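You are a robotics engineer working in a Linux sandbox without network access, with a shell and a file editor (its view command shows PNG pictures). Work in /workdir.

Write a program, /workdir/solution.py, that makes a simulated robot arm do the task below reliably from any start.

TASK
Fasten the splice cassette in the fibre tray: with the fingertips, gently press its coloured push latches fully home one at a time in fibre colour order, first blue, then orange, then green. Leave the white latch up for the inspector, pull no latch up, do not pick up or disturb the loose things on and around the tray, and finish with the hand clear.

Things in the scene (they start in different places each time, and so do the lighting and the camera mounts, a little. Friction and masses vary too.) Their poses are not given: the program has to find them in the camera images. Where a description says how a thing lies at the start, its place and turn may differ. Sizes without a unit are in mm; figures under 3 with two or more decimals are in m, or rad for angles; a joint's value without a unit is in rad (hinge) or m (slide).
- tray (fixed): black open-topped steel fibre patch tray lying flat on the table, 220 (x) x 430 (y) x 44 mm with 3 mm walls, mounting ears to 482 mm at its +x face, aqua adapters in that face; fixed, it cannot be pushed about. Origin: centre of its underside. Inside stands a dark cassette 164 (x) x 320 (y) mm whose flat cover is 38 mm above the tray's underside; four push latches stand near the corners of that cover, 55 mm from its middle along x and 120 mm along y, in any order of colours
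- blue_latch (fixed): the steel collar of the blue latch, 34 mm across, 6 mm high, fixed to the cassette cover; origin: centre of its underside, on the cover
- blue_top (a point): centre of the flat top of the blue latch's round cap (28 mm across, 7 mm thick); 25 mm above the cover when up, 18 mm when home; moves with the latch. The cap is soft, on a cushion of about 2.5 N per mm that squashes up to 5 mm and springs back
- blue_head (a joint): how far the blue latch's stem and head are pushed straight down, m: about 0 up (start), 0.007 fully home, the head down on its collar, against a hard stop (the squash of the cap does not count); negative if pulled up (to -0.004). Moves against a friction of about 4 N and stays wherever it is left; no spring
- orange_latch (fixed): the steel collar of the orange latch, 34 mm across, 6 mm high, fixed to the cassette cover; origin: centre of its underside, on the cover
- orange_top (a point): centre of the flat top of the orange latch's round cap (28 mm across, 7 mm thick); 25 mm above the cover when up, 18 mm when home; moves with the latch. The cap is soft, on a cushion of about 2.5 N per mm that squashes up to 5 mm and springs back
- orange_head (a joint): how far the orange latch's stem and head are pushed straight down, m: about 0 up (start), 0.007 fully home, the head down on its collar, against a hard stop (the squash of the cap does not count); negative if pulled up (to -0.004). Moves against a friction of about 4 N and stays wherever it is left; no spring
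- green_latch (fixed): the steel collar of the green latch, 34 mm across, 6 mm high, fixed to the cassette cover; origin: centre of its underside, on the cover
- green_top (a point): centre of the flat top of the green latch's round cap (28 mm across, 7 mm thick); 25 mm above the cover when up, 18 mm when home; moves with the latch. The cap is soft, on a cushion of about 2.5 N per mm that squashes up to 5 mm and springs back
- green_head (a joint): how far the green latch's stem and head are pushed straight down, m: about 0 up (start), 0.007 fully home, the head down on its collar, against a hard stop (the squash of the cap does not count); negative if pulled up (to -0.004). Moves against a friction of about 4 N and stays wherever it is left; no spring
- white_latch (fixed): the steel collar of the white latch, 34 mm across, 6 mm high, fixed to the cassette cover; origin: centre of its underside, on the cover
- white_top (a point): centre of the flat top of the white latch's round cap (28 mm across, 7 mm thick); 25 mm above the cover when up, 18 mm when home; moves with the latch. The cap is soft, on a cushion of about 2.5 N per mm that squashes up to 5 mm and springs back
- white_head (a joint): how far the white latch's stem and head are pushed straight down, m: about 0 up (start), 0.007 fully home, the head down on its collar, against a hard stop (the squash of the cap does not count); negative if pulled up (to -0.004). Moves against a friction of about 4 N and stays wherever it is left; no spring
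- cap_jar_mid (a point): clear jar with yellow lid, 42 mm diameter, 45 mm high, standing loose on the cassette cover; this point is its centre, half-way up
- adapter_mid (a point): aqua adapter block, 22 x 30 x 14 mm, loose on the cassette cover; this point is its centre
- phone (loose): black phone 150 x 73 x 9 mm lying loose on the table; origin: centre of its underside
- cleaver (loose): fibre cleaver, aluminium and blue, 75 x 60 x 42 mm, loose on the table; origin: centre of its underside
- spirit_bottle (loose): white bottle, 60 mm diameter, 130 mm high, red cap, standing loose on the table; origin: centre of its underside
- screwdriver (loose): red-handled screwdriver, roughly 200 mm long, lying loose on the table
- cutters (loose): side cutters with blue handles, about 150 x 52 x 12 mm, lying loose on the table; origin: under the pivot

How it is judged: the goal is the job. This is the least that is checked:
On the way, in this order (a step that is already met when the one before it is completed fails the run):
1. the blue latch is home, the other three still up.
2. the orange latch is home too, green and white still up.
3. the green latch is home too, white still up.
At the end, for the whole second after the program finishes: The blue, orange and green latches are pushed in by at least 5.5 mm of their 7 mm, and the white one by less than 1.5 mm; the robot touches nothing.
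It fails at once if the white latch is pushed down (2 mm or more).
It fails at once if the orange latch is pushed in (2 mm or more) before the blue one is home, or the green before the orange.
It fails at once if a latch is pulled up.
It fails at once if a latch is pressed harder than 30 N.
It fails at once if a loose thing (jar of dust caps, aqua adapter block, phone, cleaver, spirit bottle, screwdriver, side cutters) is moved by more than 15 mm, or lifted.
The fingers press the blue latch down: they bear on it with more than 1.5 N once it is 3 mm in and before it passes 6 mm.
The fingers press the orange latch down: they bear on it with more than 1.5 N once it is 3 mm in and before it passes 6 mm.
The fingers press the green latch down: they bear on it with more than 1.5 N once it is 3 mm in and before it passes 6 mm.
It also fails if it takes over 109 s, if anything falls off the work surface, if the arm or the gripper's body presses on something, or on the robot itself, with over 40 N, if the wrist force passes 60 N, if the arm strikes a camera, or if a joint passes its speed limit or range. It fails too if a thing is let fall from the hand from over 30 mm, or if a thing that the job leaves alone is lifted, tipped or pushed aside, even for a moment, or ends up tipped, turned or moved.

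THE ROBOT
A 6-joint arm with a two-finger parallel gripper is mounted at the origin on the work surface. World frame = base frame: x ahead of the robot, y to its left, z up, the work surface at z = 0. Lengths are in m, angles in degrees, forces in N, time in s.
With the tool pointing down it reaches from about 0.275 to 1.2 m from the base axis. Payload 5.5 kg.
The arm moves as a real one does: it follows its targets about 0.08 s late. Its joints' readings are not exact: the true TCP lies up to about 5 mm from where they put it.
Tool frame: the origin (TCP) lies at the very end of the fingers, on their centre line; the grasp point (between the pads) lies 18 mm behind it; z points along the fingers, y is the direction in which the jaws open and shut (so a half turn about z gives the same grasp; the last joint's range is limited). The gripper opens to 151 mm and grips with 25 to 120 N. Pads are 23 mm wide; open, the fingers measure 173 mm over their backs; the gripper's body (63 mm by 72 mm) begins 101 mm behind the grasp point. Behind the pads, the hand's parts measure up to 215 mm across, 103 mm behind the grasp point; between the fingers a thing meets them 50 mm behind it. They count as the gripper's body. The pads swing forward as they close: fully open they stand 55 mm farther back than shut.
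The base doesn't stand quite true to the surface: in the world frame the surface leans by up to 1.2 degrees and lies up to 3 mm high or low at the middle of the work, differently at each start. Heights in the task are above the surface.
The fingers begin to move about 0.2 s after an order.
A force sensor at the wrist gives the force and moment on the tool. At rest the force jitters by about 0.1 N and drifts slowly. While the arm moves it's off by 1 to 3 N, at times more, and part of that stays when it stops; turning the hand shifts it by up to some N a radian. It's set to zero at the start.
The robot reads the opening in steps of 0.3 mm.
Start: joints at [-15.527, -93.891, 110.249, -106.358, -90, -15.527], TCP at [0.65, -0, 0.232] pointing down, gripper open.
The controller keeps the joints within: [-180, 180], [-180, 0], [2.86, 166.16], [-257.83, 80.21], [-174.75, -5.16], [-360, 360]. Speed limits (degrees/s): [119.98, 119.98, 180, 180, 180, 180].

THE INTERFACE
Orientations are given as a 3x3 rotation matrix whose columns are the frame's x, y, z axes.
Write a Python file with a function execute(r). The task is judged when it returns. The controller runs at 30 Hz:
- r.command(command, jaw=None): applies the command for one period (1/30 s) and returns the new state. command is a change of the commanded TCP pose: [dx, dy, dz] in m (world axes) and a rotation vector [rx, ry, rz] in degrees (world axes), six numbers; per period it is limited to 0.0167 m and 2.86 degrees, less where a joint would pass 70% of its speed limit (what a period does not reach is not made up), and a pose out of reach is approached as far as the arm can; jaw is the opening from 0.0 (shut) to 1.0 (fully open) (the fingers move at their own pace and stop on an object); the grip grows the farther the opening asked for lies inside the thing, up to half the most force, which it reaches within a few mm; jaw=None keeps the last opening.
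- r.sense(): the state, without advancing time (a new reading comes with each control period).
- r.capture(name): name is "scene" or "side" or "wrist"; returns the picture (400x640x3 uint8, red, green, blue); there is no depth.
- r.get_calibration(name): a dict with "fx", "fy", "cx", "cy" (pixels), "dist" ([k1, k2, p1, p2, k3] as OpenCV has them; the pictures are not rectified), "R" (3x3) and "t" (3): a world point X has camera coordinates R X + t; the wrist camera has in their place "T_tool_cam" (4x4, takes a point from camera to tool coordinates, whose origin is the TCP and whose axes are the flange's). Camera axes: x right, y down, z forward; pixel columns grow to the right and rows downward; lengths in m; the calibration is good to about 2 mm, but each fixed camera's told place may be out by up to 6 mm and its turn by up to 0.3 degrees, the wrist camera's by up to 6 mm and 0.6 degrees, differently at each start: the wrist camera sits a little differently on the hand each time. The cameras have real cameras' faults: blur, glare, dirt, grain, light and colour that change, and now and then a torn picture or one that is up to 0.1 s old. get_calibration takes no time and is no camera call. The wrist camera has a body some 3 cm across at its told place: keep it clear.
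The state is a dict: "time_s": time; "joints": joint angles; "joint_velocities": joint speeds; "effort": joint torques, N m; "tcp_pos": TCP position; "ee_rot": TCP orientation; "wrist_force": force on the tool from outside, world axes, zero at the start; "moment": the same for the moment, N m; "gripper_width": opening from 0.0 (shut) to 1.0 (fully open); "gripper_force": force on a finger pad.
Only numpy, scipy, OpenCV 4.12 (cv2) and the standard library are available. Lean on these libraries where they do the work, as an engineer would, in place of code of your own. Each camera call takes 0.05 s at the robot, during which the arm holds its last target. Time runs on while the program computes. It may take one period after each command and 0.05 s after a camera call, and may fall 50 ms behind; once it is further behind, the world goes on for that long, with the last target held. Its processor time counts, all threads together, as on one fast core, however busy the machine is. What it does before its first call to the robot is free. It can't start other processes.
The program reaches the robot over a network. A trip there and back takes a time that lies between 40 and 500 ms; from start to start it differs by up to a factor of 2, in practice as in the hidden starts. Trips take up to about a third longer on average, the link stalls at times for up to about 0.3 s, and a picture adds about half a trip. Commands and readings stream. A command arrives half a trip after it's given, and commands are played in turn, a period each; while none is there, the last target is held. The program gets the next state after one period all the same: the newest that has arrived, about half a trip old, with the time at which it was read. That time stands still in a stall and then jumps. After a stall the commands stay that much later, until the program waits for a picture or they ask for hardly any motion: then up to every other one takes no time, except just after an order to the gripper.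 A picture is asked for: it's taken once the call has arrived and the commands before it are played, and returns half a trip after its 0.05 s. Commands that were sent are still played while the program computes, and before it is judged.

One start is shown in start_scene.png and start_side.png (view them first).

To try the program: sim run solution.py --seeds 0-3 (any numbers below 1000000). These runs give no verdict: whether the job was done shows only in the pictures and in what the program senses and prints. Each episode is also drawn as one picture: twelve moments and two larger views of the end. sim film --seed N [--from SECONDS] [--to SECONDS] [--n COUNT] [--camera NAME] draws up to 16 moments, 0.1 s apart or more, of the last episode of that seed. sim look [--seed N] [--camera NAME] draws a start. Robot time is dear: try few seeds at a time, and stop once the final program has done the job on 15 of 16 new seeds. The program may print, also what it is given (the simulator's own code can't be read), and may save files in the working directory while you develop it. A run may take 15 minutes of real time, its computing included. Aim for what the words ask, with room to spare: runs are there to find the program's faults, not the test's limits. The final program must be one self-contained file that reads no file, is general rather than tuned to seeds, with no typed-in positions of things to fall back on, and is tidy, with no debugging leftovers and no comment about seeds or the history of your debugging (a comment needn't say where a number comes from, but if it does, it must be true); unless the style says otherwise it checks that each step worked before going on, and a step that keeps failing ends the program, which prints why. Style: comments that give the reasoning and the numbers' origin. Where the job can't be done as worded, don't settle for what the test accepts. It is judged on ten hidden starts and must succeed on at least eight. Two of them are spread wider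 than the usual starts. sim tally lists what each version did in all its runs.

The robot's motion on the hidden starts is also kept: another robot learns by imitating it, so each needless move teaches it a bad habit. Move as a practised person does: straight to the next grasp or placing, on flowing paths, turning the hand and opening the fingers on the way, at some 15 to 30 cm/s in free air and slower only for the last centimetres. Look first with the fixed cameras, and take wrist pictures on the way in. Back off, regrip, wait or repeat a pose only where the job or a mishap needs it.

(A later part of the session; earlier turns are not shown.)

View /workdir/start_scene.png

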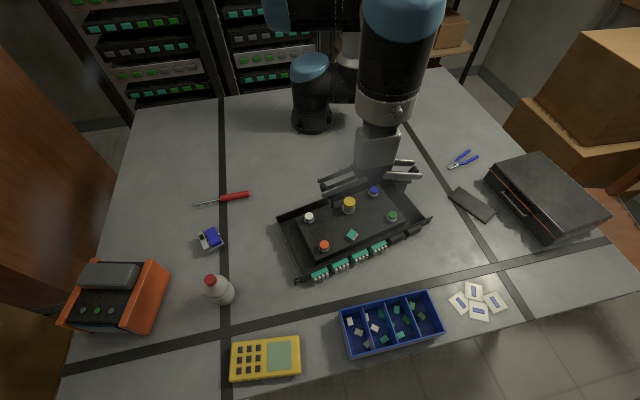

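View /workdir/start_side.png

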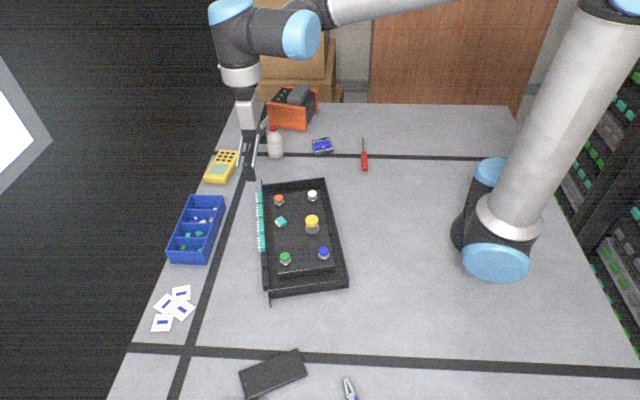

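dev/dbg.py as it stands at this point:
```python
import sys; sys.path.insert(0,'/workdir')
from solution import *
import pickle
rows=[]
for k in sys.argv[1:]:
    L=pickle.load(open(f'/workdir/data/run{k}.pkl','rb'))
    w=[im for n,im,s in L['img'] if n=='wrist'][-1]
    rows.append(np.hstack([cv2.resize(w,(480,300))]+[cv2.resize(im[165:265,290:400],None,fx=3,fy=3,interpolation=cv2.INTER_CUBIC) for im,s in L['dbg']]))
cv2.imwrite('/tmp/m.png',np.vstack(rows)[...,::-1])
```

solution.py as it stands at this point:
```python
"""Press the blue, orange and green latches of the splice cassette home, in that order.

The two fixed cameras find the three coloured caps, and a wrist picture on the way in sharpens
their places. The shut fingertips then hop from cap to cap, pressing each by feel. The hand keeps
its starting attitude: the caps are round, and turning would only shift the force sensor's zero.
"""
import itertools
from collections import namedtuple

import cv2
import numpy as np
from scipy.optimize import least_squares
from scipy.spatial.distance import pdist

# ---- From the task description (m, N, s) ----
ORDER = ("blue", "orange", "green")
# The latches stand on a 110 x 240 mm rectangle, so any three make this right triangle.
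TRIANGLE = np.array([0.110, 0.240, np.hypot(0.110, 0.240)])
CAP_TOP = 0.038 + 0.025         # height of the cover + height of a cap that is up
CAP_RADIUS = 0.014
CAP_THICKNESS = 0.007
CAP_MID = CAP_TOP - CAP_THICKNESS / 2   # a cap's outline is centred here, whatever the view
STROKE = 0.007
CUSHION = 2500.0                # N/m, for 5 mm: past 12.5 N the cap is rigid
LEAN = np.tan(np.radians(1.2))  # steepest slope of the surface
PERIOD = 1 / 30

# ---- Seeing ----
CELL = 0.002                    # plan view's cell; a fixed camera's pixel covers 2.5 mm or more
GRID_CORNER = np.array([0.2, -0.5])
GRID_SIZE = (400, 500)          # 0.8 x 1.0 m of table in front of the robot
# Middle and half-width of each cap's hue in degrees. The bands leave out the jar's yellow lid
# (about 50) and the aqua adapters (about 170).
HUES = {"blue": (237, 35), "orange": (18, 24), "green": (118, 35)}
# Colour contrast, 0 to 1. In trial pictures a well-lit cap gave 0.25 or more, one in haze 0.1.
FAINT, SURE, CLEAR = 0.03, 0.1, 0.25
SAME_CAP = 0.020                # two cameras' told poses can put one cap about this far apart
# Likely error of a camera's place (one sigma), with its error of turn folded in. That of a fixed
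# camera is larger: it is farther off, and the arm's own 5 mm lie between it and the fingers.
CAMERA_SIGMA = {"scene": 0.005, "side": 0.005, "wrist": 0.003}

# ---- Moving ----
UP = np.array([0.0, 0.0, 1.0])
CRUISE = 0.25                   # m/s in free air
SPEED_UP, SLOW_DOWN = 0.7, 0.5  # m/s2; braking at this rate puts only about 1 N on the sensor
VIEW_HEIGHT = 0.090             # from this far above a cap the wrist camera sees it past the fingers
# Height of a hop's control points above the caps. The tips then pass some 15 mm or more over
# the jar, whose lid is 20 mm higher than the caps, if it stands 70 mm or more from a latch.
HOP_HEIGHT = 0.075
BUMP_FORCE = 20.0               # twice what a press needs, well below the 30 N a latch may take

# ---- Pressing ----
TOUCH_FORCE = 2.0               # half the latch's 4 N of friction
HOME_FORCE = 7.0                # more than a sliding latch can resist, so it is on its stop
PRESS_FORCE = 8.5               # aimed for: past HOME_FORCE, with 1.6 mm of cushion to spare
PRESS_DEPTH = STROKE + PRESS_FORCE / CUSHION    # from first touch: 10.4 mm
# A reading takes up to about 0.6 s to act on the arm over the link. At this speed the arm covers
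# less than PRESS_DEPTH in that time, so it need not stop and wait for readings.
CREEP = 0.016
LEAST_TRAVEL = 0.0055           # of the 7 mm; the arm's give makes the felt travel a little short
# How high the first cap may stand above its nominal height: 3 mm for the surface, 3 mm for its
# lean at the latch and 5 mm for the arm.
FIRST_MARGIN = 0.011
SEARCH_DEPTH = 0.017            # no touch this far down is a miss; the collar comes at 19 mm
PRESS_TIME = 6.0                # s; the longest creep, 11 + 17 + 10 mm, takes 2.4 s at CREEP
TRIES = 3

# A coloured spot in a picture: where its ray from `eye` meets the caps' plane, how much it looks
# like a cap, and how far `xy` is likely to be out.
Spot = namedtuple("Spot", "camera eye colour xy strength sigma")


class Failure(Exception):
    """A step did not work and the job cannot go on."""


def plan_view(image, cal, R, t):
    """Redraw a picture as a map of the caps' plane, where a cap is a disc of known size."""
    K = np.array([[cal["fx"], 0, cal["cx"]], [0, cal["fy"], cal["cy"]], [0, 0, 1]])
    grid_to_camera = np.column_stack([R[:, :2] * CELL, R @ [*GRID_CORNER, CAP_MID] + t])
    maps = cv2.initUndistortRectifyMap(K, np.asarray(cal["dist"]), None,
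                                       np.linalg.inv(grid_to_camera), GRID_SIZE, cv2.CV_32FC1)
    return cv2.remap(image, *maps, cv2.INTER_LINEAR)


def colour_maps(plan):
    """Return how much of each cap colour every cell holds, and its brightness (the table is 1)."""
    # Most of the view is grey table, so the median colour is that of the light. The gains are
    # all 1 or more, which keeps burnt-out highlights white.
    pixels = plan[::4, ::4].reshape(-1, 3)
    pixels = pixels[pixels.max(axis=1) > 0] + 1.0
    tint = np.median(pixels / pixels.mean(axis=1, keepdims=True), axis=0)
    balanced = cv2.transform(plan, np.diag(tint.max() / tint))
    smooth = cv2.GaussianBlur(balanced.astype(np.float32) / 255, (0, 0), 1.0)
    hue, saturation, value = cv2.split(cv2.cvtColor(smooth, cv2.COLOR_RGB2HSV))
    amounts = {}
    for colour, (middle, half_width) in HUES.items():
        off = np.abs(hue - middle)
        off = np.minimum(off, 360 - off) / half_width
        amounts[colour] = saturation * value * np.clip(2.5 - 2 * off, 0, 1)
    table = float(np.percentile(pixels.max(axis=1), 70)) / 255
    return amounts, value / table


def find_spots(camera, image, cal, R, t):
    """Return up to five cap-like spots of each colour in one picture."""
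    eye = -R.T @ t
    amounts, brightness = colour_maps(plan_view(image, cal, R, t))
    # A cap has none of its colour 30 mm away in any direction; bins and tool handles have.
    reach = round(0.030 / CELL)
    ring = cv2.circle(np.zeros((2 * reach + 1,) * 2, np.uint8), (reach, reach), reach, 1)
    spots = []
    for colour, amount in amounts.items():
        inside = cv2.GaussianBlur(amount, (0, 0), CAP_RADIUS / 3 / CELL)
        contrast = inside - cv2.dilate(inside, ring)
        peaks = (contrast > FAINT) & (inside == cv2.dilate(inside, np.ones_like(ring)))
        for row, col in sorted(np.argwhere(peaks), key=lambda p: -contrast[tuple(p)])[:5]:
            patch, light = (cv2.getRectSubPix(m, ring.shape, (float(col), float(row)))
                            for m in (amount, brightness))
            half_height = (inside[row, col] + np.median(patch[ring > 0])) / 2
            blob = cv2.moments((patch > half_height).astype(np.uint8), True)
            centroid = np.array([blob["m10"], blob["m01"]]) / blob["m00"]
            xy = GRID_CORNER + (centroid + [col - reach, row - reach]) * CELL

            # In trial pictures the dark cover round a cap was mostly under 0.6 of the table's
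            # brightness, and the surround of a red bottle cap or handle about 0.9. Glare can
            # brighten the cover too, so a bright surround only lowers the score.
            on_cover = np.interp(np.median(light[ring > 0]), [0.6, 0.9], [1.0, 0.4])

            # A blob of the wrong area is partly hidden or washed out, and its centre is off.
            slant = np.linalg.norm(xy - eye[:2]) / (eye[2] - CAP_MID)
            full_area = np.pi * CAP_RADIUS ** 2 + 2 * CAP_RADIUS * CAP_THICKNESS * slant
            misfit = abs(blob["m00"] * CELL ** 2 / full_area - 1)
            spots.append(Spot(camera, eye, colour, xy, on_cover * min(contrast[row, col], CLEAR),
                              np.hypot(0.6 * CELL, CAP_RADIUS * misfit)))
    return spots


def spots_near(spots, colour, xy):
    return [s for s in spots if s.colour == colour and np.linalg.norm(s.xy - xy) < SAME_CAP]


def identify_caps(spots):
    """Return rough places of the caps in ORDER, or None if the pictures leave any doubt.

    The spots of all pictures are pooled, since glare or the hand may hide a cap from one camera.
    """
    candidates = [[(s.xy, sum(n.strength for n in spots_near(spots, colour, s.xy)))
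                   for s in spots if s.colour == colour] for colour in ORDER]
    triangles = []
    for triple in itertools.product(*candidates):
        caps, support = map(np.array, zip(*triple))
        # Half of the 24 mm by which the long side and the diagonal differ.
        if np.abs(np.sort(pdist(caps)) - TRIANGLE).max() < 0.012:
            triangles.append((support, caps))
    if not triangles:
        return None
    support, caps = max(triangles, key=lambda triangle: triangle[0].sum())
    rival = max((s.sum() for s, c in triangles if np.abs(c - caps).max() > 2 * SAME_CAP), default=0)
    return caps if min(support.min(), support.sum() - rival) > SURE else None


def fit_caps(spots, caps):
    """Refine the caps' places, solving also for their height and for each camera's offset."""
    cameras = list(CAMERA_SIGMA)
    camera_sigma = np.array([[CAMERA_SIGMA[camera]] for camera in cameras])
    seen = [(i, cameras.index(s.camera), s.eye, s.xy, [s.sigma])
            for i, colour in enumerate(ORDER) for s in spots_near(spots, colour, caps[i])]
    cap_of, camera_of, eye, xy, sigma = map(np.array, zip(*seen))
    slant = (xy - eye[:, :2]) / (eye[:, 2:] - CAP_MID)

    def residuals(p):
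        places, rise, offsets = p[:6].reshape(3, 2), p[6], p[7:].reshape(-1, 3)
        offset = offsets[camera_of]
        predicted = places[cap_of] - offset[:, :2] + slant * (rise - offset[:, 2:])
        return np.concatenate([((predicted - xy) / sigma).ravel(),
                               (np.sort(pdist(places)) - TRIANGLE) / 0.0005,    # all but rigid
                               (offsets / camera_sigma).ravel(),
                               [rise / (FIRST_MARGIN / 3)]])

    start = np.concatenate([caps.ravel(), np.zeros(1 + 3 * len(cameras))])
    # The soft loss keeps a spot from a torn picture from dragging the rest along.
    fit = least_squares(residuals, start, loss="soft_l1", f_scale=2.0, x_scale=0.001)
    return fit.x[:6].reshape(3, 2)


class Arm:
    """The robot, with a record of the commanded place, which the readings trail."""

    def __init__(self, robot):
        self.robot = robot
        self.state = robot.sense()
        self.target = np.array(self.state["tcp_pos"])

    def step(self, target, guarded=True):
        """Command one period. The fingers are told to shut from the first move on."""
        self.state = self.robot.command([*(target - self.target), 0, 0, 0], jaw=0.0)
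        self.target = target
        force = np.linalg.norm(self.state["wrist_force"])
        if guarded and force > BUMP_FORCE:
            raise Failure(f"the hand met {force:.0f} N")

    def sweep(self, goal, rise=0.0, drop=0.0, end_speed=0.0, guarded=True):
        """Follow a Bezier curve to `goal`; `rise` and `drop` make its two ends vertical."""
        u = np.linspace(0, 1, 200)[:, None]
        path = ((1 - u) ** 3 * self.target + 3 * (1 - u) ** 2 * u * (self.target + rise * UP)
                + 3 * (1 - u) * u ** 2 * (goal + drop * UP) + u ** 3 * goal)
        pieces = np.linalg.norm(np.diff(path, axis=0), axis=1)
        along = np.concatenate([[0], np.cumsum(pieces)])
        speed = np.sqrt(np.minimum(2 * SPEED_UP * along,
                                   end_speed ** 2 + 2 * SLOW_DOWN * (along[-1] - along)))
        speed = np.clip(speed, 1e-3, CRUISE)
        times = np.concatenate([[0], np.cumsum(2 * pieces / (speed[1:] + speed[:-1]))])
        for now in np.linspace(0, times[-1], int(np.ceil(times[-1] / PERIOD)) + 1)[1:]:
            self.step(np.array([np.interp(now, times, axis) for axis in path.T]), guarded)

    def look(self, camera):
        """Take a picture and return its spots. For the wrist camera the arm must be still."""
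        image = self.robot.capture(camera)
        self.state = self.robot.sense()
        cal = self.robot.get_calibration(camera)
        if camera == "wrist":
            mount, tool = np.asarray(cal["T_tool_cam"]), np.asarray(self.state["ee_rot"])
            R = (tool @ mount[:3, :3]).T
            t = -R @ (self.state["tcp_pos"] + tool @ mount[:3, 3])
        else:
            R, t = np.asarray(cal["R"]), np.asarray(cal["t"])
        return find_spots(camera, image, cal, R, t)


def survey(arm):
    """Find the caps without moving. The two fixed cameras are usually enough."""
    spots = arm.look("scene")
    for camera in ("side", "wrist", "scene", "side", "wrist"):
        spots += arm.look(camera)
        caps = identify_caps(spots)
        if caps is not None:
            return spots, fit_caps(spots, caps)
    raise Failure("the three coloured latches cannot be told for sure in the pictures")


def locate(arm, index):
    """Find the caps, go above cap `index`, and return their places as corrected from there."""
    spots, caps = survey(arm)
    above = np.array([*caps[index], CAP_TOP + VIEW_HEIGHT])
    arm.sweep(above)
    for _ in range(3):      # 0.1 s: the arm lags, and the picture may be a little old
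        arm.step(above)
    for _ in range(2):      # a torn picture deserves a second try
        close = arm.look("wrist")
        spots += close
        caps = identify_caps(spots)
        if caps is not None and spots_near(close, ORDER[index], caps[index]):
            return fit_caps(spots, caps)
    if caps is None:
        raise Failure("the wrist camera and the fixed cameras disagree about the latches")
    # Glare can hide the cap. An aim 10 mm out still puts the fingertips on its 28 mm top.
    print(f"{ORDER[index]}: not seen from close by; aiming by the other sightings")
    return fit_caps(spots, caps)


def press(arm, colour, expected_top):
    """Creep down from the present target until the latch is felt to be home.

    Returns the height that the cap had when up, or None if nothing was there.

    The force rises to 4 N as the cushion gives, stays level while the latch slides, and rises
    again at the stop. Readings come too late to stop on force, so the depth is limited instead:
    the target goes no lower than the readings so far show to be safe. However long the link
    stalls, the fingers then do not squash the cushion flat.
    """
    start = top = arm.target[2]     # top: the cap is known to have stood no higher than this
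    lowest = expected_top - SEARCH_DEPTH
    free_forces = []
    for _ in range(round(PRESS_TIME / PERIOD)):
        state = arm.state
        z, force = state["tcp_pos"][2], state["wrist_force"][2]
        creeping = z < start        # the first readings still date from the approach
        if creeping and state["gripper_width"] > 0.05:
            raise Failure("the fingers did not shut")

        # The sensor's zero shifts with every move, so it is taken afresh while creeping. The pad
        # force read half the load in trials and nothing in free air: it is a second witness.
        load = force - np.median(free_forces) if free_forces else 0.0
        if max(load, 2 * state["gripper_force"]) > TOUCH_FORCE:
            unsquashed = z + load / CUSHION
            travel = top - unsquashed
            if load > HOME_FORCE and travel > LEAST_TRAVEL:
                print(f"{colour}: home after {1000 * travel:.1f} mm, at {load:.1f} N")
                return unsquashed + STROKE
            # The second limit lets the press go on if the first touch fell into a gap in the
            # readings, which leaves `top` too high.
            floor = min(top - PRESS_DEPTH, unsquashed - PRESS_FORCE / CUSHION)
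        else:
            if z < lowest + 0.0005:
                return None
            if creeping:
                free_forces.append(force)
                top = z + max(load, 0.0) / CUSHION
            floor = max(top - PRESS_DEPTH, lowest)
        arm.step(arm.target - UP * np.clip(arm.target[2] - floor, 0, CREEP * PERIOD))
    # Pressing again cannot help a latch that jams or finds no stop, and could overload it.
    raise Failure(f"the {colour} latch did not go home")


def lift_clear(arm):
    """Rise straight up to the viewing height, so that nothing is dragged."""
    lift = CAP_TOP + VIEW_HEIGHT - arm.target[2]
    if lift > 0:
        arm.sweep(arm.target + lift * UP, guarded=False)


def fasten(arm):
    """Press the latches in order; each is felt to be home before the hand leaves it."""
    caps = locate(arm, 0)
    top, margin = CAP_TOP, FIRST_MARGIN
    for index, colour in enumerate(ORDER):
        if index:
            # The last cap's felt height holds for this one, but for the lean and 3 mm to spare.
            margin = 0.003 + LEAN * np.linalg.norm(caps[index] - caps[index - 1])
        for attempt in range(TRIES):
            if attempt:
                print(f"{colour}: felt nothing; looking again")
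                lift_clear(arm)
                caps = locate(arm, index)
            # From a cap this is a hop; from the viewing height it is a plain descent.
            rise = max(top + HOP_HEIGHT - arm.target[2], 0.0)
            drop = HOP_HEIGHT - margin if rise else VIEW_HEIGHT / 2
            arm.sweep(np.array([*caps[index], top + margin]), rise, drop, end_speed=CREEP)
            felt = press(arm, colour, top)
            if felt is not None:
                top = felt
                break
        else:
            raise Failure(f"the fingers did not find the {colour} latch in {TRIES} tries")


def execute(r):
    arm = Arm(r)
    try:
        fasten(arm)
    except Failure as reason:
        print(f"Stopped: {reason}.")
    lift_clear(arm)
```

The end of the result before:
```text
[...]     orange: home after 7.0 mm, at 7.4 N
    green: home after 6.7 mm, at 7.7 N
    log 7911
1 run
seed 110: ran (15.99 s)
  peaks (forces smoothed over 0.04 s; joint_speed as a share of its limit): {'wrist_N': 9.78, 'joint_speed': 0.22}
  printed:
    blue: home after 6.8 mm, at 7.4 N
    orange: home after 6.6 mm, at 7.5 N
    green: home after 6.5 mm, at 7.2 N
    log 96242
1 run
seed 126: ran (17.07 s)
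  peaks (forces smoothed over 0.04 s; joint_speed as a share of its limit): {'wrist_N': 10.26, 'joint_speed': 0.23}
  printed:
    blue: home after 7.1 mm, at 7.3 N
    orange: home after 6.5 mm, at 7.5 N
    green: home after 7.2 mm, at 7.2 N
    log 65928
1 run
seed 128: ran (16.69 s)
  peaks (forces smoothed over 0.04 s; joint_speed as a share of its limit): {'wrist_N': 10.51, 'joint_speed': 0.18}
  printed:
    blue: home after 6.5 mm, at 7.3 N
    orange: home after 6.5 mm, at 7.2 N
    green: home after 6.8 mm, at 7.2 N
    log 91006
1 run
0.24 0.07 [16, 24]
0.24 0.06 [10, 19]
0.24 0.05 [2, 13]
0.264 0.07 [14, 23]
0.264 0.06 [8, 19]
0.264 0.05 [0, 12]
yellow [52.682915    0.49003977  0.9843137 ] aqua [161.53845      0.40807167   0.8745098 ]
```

```bash
cd /workdir; python dev/dbg.py 7911 96242 65928 91006; cat > dev/jar.py <<'E'
import sys; sys.path.insert(0,'/workdir')
import solution as S, numpy as np, cv2, pickle
cal=pickle.load(open('/workdir/data/probe1.pkl','rb'))['cal']; D=[]
for s in range(100,140):
  for n in ('side','scene'):
    im=cv2.imread(f'/workdir/looks/{s}_{n}.png')[...,::-1].copy(); c=cal[n]
    sp=S.find_spots(n,im,c,c['R'],c['t']); caps=S.identify_caps(sp)
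    if caps is None: continue
    d=[np.linalg.norm(caps[(i+1)%3]-caps[(i+2)%3]) for i in range(3)]; k=int(np.argmax(d))
    four=np.vstack([caps,caps.sum(0)-2*caps[k]]); mid=four.mean(0)
    H=S.HUES; S.HUES={'y':(52,14)}; m=S.CAP_MID; S.CAP_MID=.08
    j=[x for x in S.find_spots(n,im,c,c['R'],c['t']) if np.linalg.norm(x.xy-mid)<.12]; S.HUES=H; S.CAP_MID=m
    if j: D.append(np.linalg.norm(four-max(j,key=lambda x:x.strength).xy,axis=1).min()); break
print(np.sort(np.round(np.array(D)*1e3)))
E
python dev/jar.py
```

View /tmp/m.png

```text
[ 84.  88.  89.  91.  91.  92.  93.  93.  94.  94.  99. 100. 100. 101.
 101. 101. 103. 104. 104. 104. 104. 105. 105. 106. 107. 108. 108. 110.
 113. 113. 114. 115. 116. 118. 119. 120. 120. 122. 122.]
```

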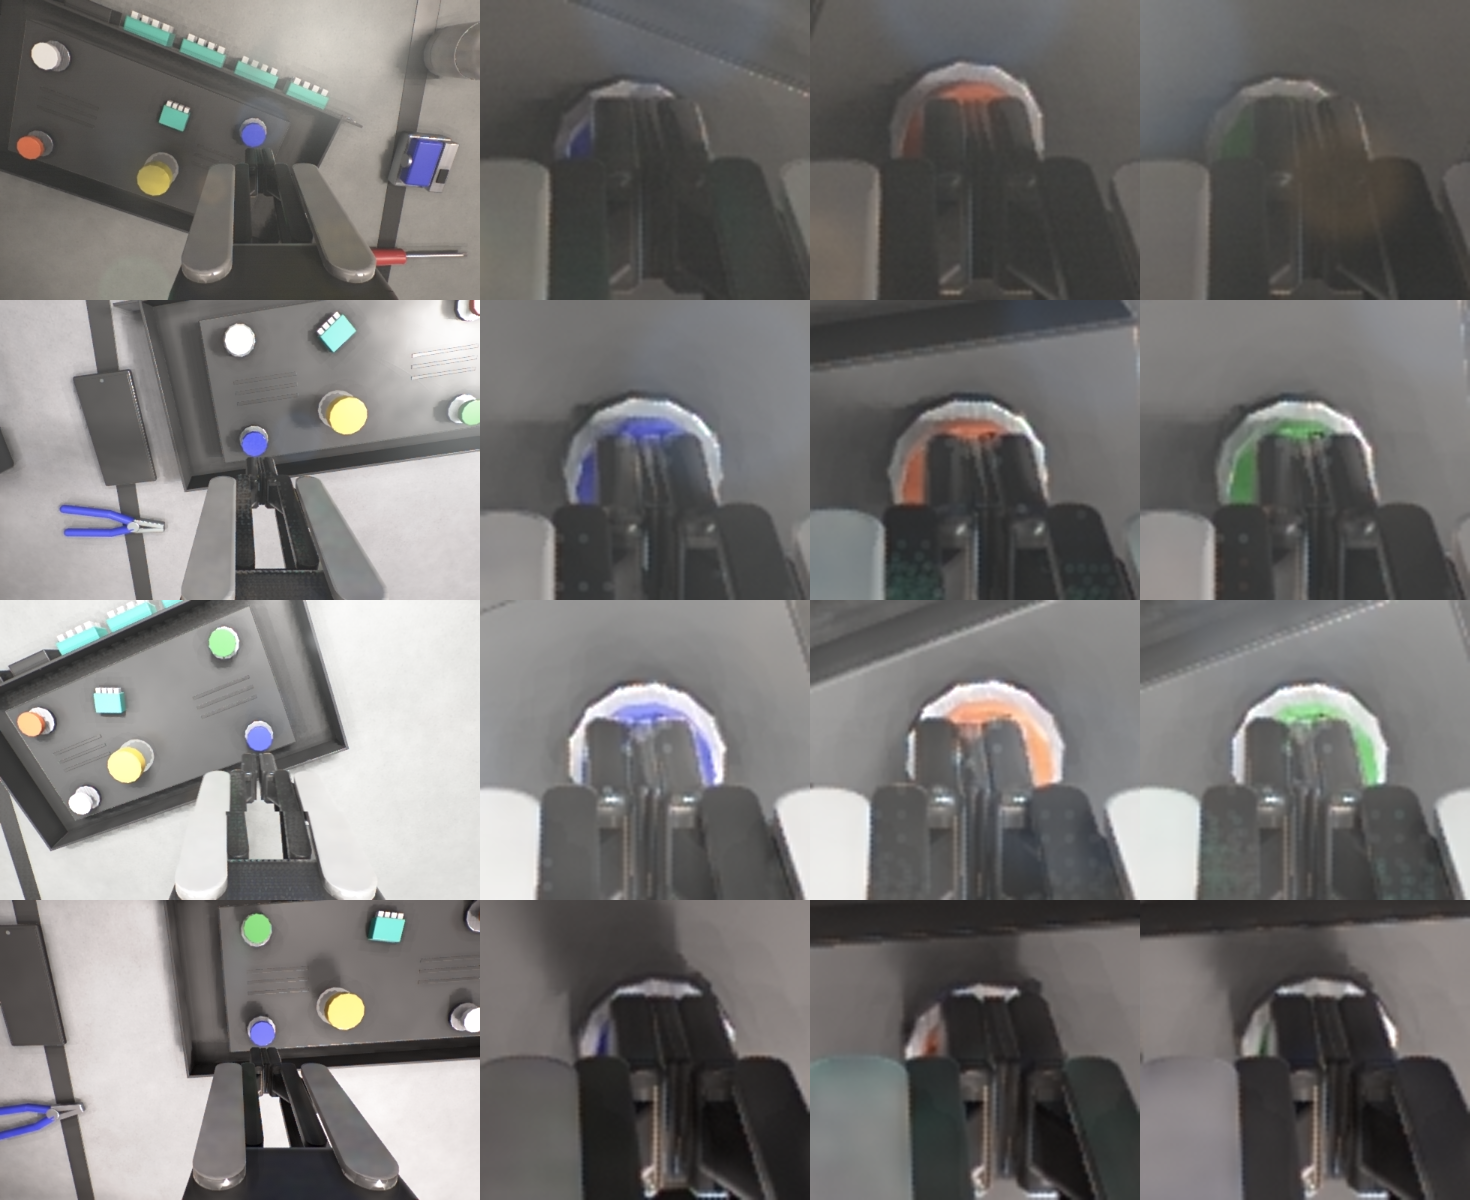

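```bash
cd /workdir; python - <<'E'
s=open('solution.py').read()
def rep(a,b):
    global s
    assert s.count(a)==1,a
    s=s.replace(a,b)
rep("a fixed camera's pixel covers 2.5 mm or more","a fixed camera's pixel covers about 3 mm")
rep("aqua adapters (about 170)","aqua adapters (about 160)")
rep("a well-lit cap gave 0.25 or more, one in haze 0.1.","a well-lit cap gave about 0.25, one in haze 0.1.")
rep("braking at this rate puts only about 1 N on the sensor","gentle enough to put only 1 to 2 N on the sensor")
rep("""# Height of a hop's control points above the caps. The tips then pass some 15 mm or more over
# the jar, whose lid is 20 mm higher than the caps, if it stands 70 mm or more from a latch.
""","""# Height of a hop's control points above the caps. The jar's lid is 20 mm higher than the caps;
# the tips pass some 15 mm over it even if it stands in the way only 70 mm from a latch.
""")
rep("of the 7 mm; the arm's give makes the felt travel a little short","the task's limit; full strokes felt 6.2 to 7.2 mm long in trials")
rep("PRESS_TIME = 6.0                # s; the longest creep, 11 + 17 + 10 mm, takes 2.4 s at CREEP","PRESS_TIME = 6.0                # the longest creep, 11 + 17 + 10 mm, takes 2.4 s; the rest is slack")
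rep('''        arm.sweep(arm.target + lift * UP, guarded=False)
''','''        arm.sweep(arm.target + lift * UP, guarded=False)
    # Half-way up the tips are above everything in the tray; the readings trail, so allow 2 s.
    for _ in range(round(2 / PERIOD)):
        if arm.state["tcp_pos"][2] > CAP_TOP + VIEW_HEIGHT / 3:
            return
        arm.step(arm.target, guarded=False)
    raise Failure("the hand did not rise clear")
''')
rep("# Half-way up the tips are above everything in the tray; the readings trail, so allow 2 s.","# 30 mm above the caps the tips are above the jar too. The readings trail, so allow 2 s.")
rep("CAP_TOP + VIEW_HEIGHT / 3:","CAP_TOP + 0.030:")
rep('''    try:
        fasten(arm)
    except Failure as reason:
        print(f"Stopped: {reason}.")
    lift_clear(arm)
''','''    for stage in (fasten, lift_clear):      # the hand is lifted even if the fastening fails
        try:
            stage(arm)
        except Failure as reason:
            print(f"Stopped: {reason}.")
''')
open('solution.py','w').write(s)
E
awk 'length>101' solution.py; python dev/mock.py; sim run solution.py --seeds 5000-5007
```

```text
[[ 7.    7.68 10.5 ]
 [ 7.    7.73 10.83]
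 [ 7.    8.35 12.53]
 [ 7.    9.31 19.17]
 [ 7.   10.38 20.53]] Counter({'blue: felt nothing; looking again': 30})
seed 5000: ran (12.79 s)
  peaks (forces smoothed over 0.04 s; joint_speed as a share of its limit): {'wrist_N': 10.71, 'joint_speed': 0.25}
  printed:
    blue: home after 6.4 mm, at 7.8 N
    orange: home after 6.3 mm, at 7.7 N
    green: home after 6.6 mm, at 7.4 N
seed 5001: ran (14.22 s)
  peaks (forces smoothed over 0.04 s; joint_speed as a share of its limit): {'wrist_N': 10.35, 'joint_speed': 0.21}
  printed:
    blue: home after 6.9 mm, at 7.4 N
    orange: home after 6.5 mm, at 8.0 N
    green: home after 6.9 mm, at 7.2 N
seed 5002: ran (14.11 s)
  peaks (forces smoothed over 0.04 s; joint_speed as a share of its limit): {'wrist_N': 9.88, 'joint_speed': 0.22}
  printed:
    blue: home after 6.5 mm, at 7.5 N
    orange: home after 7.2 mm, at 7.4 N
    green: home after 6.5 mm, at 7.2 N
seed 5003: ran (13.06 s)
  peaks (forces smoothed over 0.04 s; joint_speed as a share of its limit): {'wrist_N': 10.98, 'joint_speed': 0.23}
  printed:
    blue: home after 6.9 mm, at 7.3 N
    orange: home after 6.2 mm, at 7.7 N
    green: home after 6.6 mm, at 8.0 N
seed 5004: ran (14.62 s)
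  peaks (forces smoothed over 0.04 s; joint_speed as a share of its limit): {'wrist_N': 10.43, 'joint_speed': 0.25}
  printed:
    blue: home after 6.7 mm, at 7.7 N
    orange: home after 6.9 mm, at 7.7 N
    green: home after 6.4 mm, at 7.7 N
seed 5005: ran (14.33 s)
  peaks (forces smoothed over 0.04 s; joint_speed as a share of its limit): {'wrist_N': 10.6, 'joint_speed': 0.26}
  printed:
    blue: home after 6.8 mm, at 7.6 N
    orange: home after 7.1 mm, at 7.0 N
    green: home after 6.6 mm, at 7.4 N
seed 5006: ran (13.36 s)
  peaks (forces smoothed over 0.04 s; joint_speed as a share of its limit): {'wrist_N': 9.99, 'joint_speed': 0.2}
  printed:
    blue: home after 6.9 mm, at 7.4 N
    orange: home after 6.8 mm, at 7.5 N
    green: home after 6.4 mm, at 7.4 N
seed 5007: ran (13.99 s)
  peaks (forces smoothed over 0.04 s; joint_speed as a share of its limit): {'wrist_N': 9.71, 'joint_speed': 0.23}
  printed:
    blue: home after 7.1 mm, at 7.3 N
    orange: home after 6.7 mm, at 7.4 N
    green: home after 6.9 mm, at 7.3 N
seed 5000 drawn, picture: /workdir/pics/film_22_5000.png
seed 5001 drawn, picture: /workdir/pics/film_22_5001.png
seed 5002 drawn, picture: /workdir/pics/film_22_5002.png
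seed 5003 drawn, picture: /workdir/pics/film_22_5003.png
seed 5004 drawn, picture: /workdir/pics/film_22_5004.png
seed 5005 drawn, picture: /workdir/pics/film_22_5005.png
seed 5006 drawn, picture: /workdir/pics/film_22_5006.png
seed 5007 drawn, picture: /workdir/pics/film_22_5007.png
8 run
```

View /workdir/pics/film_22_5000.png

```bash
cd /workdir; sim film --seed 5004 --camera side --from 1 --to 14 --n 16
```

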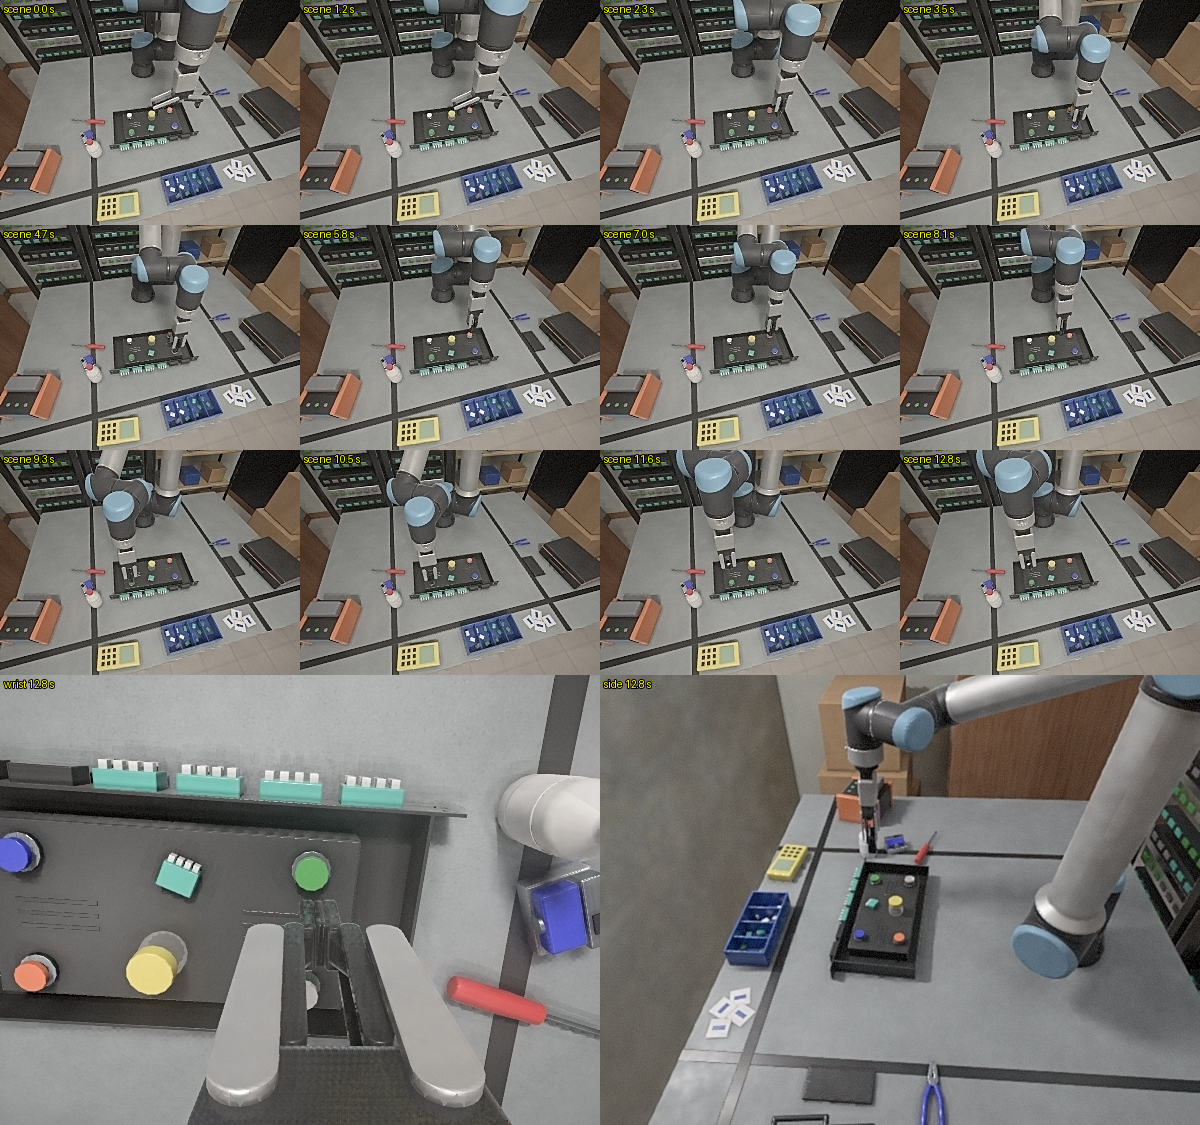

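```text
picture: /workdir/pics/part_0_5004.png
```

```bash
cd /workdir; sim run solution.py --seeds 5008-5015 | grep -v drawn; sim tally; python - <<'E'
import cv2,glob,numpy as np
t=[]
for s in range(5000,5016):
    im=cv2.imread(sorted(glob.glob(f'pics/film_*_{s}.png'))[-1])
    a=cv2.resize(im[85:170,80:230],None,fx=2,fy=2,interpolation=cv2.INTER_CUBIC); b=cv2.resize(im[535:620,980:1130],None,fx=2,fy=2,interpolation=cv2.INTER_CUBIC)
    t.append(np.hstack([np.vstack([a,b]),cv2.resize(im[800:1040,760:1000],(340,340),interpolation=cv2.INTER_CUBIC)]))
t+= [t[0]*0]*2
cv2.imwrite('/tmp/m.png',np.vstack([np.hstack(t[i*3:i*3+3]) for i in range(6)]))
E
```

View /workdir/pics/part_0_5004.png

View /tmp/m.png

```text
seed 5008: ran (14.02 s)
  peaks (forces smoothed over 0.04 s; joint_speed as a share of its limit): {'wrist_N': 9.1, 'joint_speed': 0.24}
  printed:
    blue: home after 6.6 mm, at 7.6 N
    orange: home after 7.2 mm, at 7.2 N
    green: home after 6.8 mm, at 7.3 N
seed 5009: ran (14.55 s)
  peaks (forces smoothed over 0.04 s; joint_speed as a share of its limit): {'wrist_N': 9.98, 'joint_speed': 0.26}
  printed:
    blue: home after 7.2 mm, at 7.1 N
    orange: home after 7.0 mm, at 7.4 N
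    green: home after 6.3 mm, at 7.9 N
seed 5010: ran (13.62 s)
  peaks (forces smoothed over 0.04 s; joint_speed as a share of its limit): {'wrist_N': 10.83, 'joint_speed': 0.22}
  printed:
    blue: home after 6.7 mm, at 7.2 N
    orange: home after 6.5 mm, at 7.1 N
    green: home after 6.4 mm, at 7.3 N
seed 5011: ran (14.29 s, 0.05 s of it while the program computed)
  peaks (forces smoothed over 0.04 s; joint_speed as a share of its limit): {'wrist_N': 9.97, 'joint_speed': 0.24}
  printed:
    blue: home after 6.7 mm, at 7.2 N
    orange: home after 6.8 mm, at 7.3 N
    green: home after 6.9 mm, at 7.6 N
seed 5012: ran (13.87 s)
  peaks (forces smoothed over 0.04 s; joint_speed as a share of its limit): {'wrist_N': 9.96, 'joint_speed': 0.22}
  printed:
    blue: home after 6.9 mm, at 7.4 N
    orange: home after 6.9 mm, at 7.0 N
    green: home after 6.9 mm, at 7.8 N
seed 5013: ran (14.73 s)
  peaks (forces smoothed over 0.04 s; joint_speed as a share of its limit): {'wrist_N': 9.53, 'joint_speed': 0.24}
  printed:
    blue: home after 7.0 mm, at 7.3 N
    orange: home after 6.9 mm, at 7.5 N
    green: home after 6.4 mm, at 7.3 N
seed 5014: ran (14.17 s)
  peaks (forces smoothed over 0.04 s; joint_speed as a share of its limit): {'wrist_N': 10.56, 'joint_speed': 0.24}
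  printed:
    blue: home after 6.8 mm, at 7.7 N
    orange: home after 6.6 mm, at 7.2 N
    green: home after 7.0 mm, at 7.2 N
seed 5015: ran (13.93 s)
  peaks (forces smoothed over 0.04 s; joint_speed as a share of its limit): {'wrist_N': 8.48, 'joint_speed': 0.24}
  printed:
    blue: home after 7.1 mm, at 7.1 N
    orange: home after 7.1 mm, at 7.2 N
    green: home after 7.1 mm, at 7.2 N
8 run
version 1, dev/probe.py: 3 runs, on seeds 0-2; peak wrist force 0 N, highest fall 0 mm, largest shift of a thing to be left alone 0 mm
version 2, dev/logged.py: 3 runs, on seeds 0-2; peak wrist force 11 N, highest fall 0 mm, largest shift of a thing to be left alone 0 mm
version 3, dev/logged.py: 4 runs, on seeds 2-5; peak wrist force 11 N, highest fall 0 mm, largest shift of a thing to be left alone 0 mm
version 4, dev/logged.py: 4 runs, on seeds 102,110,126,128; peak wrist force 10 N, highest fall 0 mm, largest shift of a thing to be left alone 0 mm
version 5, solution.py as it stands: 16 runs, on seeds 5000-5015; peak wrist force 11 N, highest fall 0 mm, largest shift of a thing to be left alone 0 mm
```

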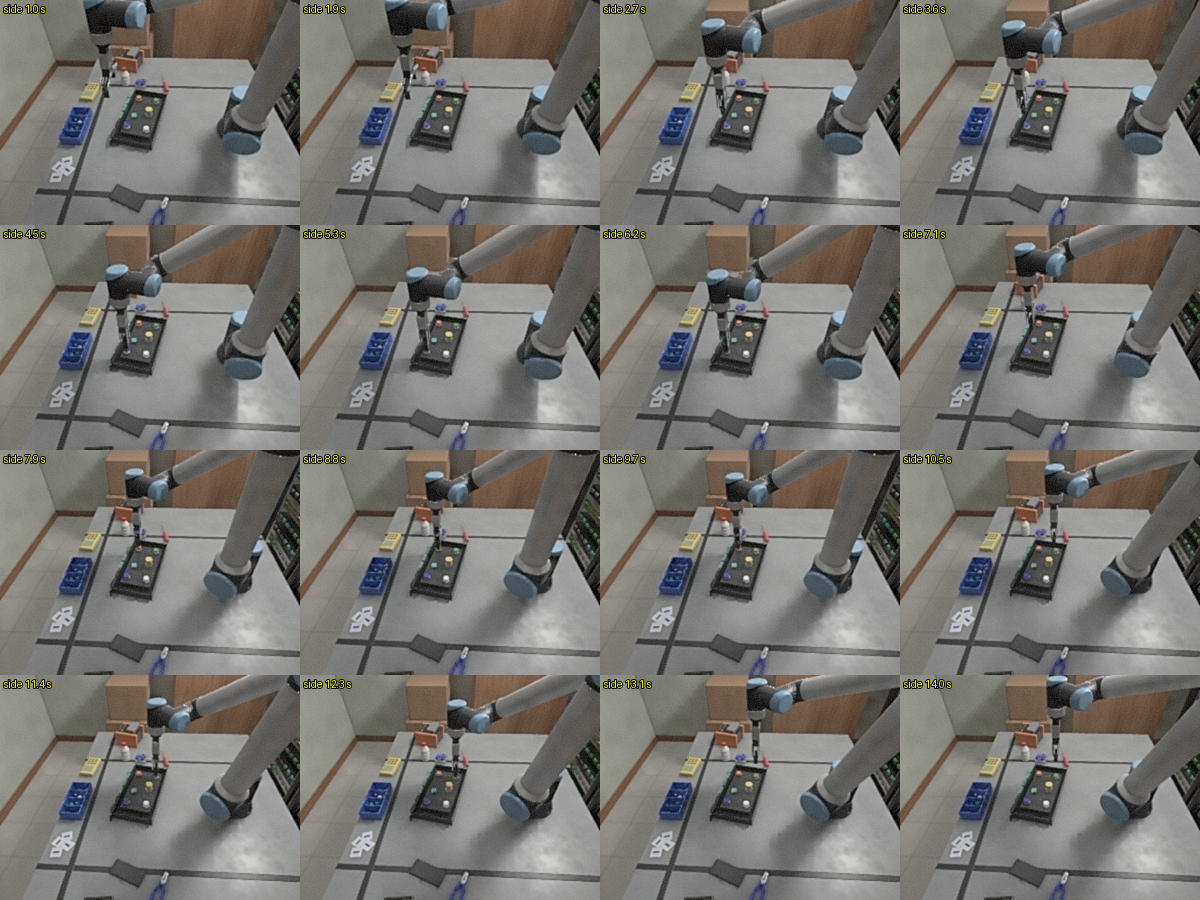

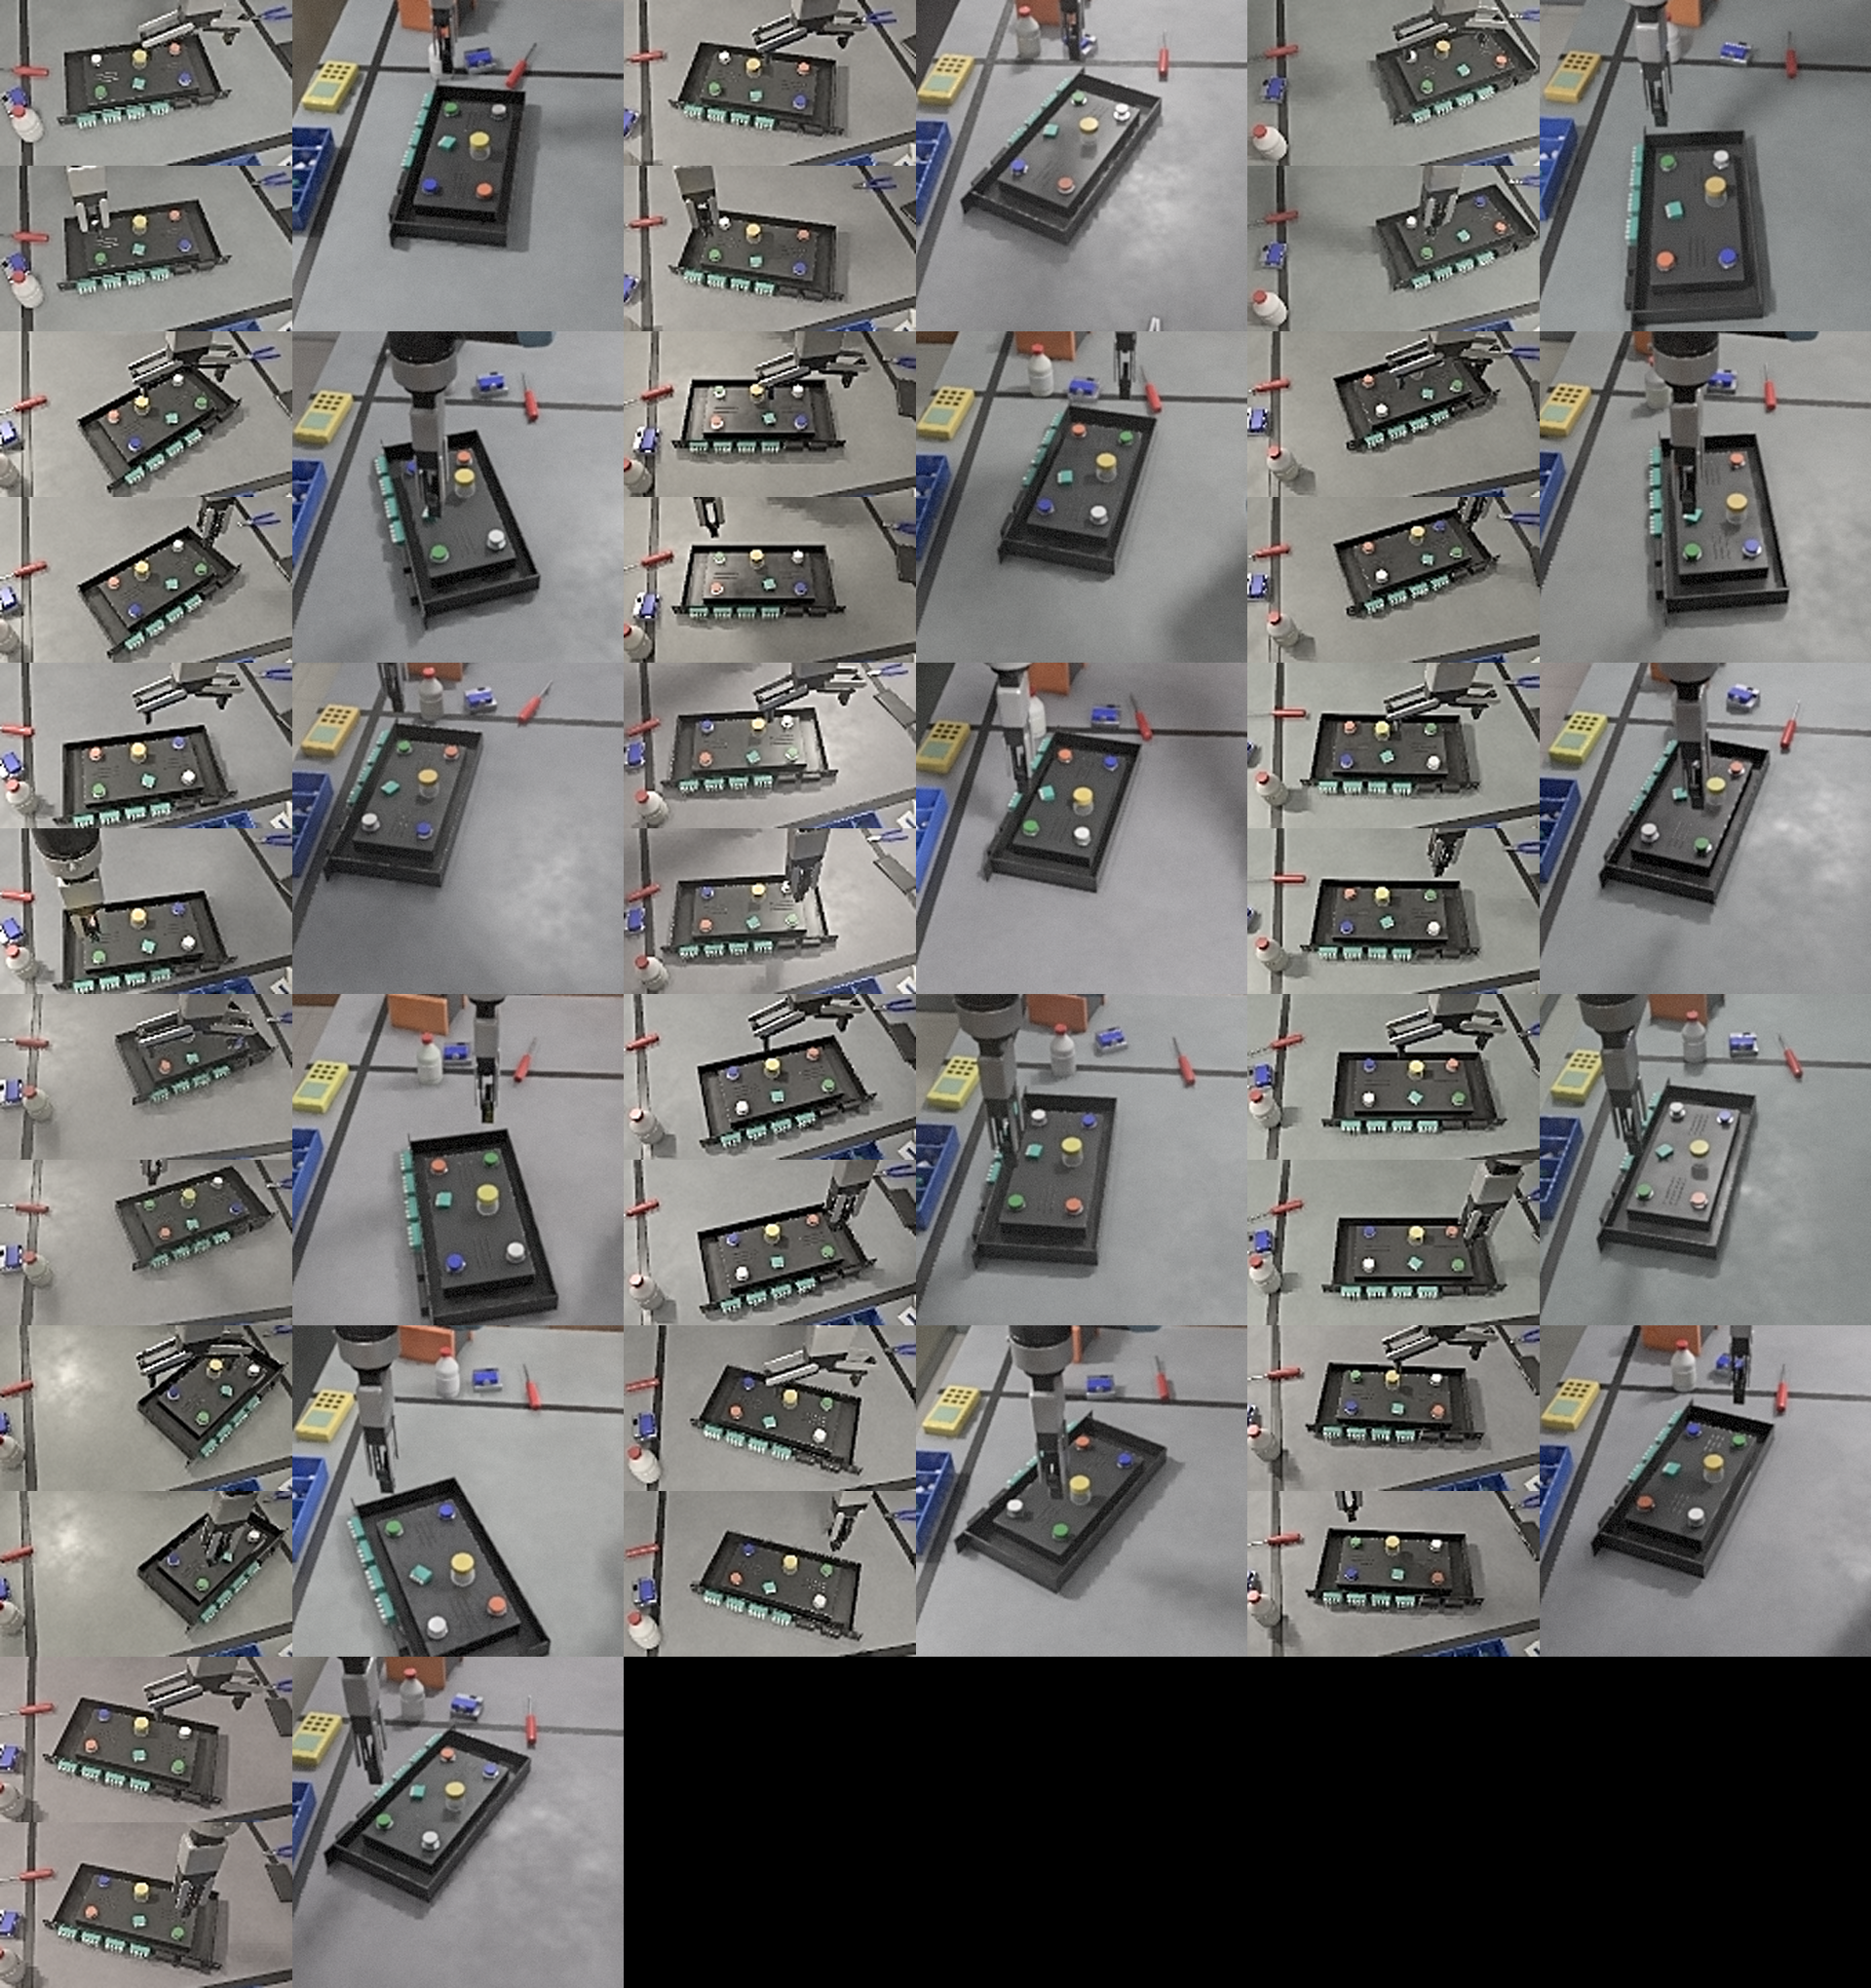

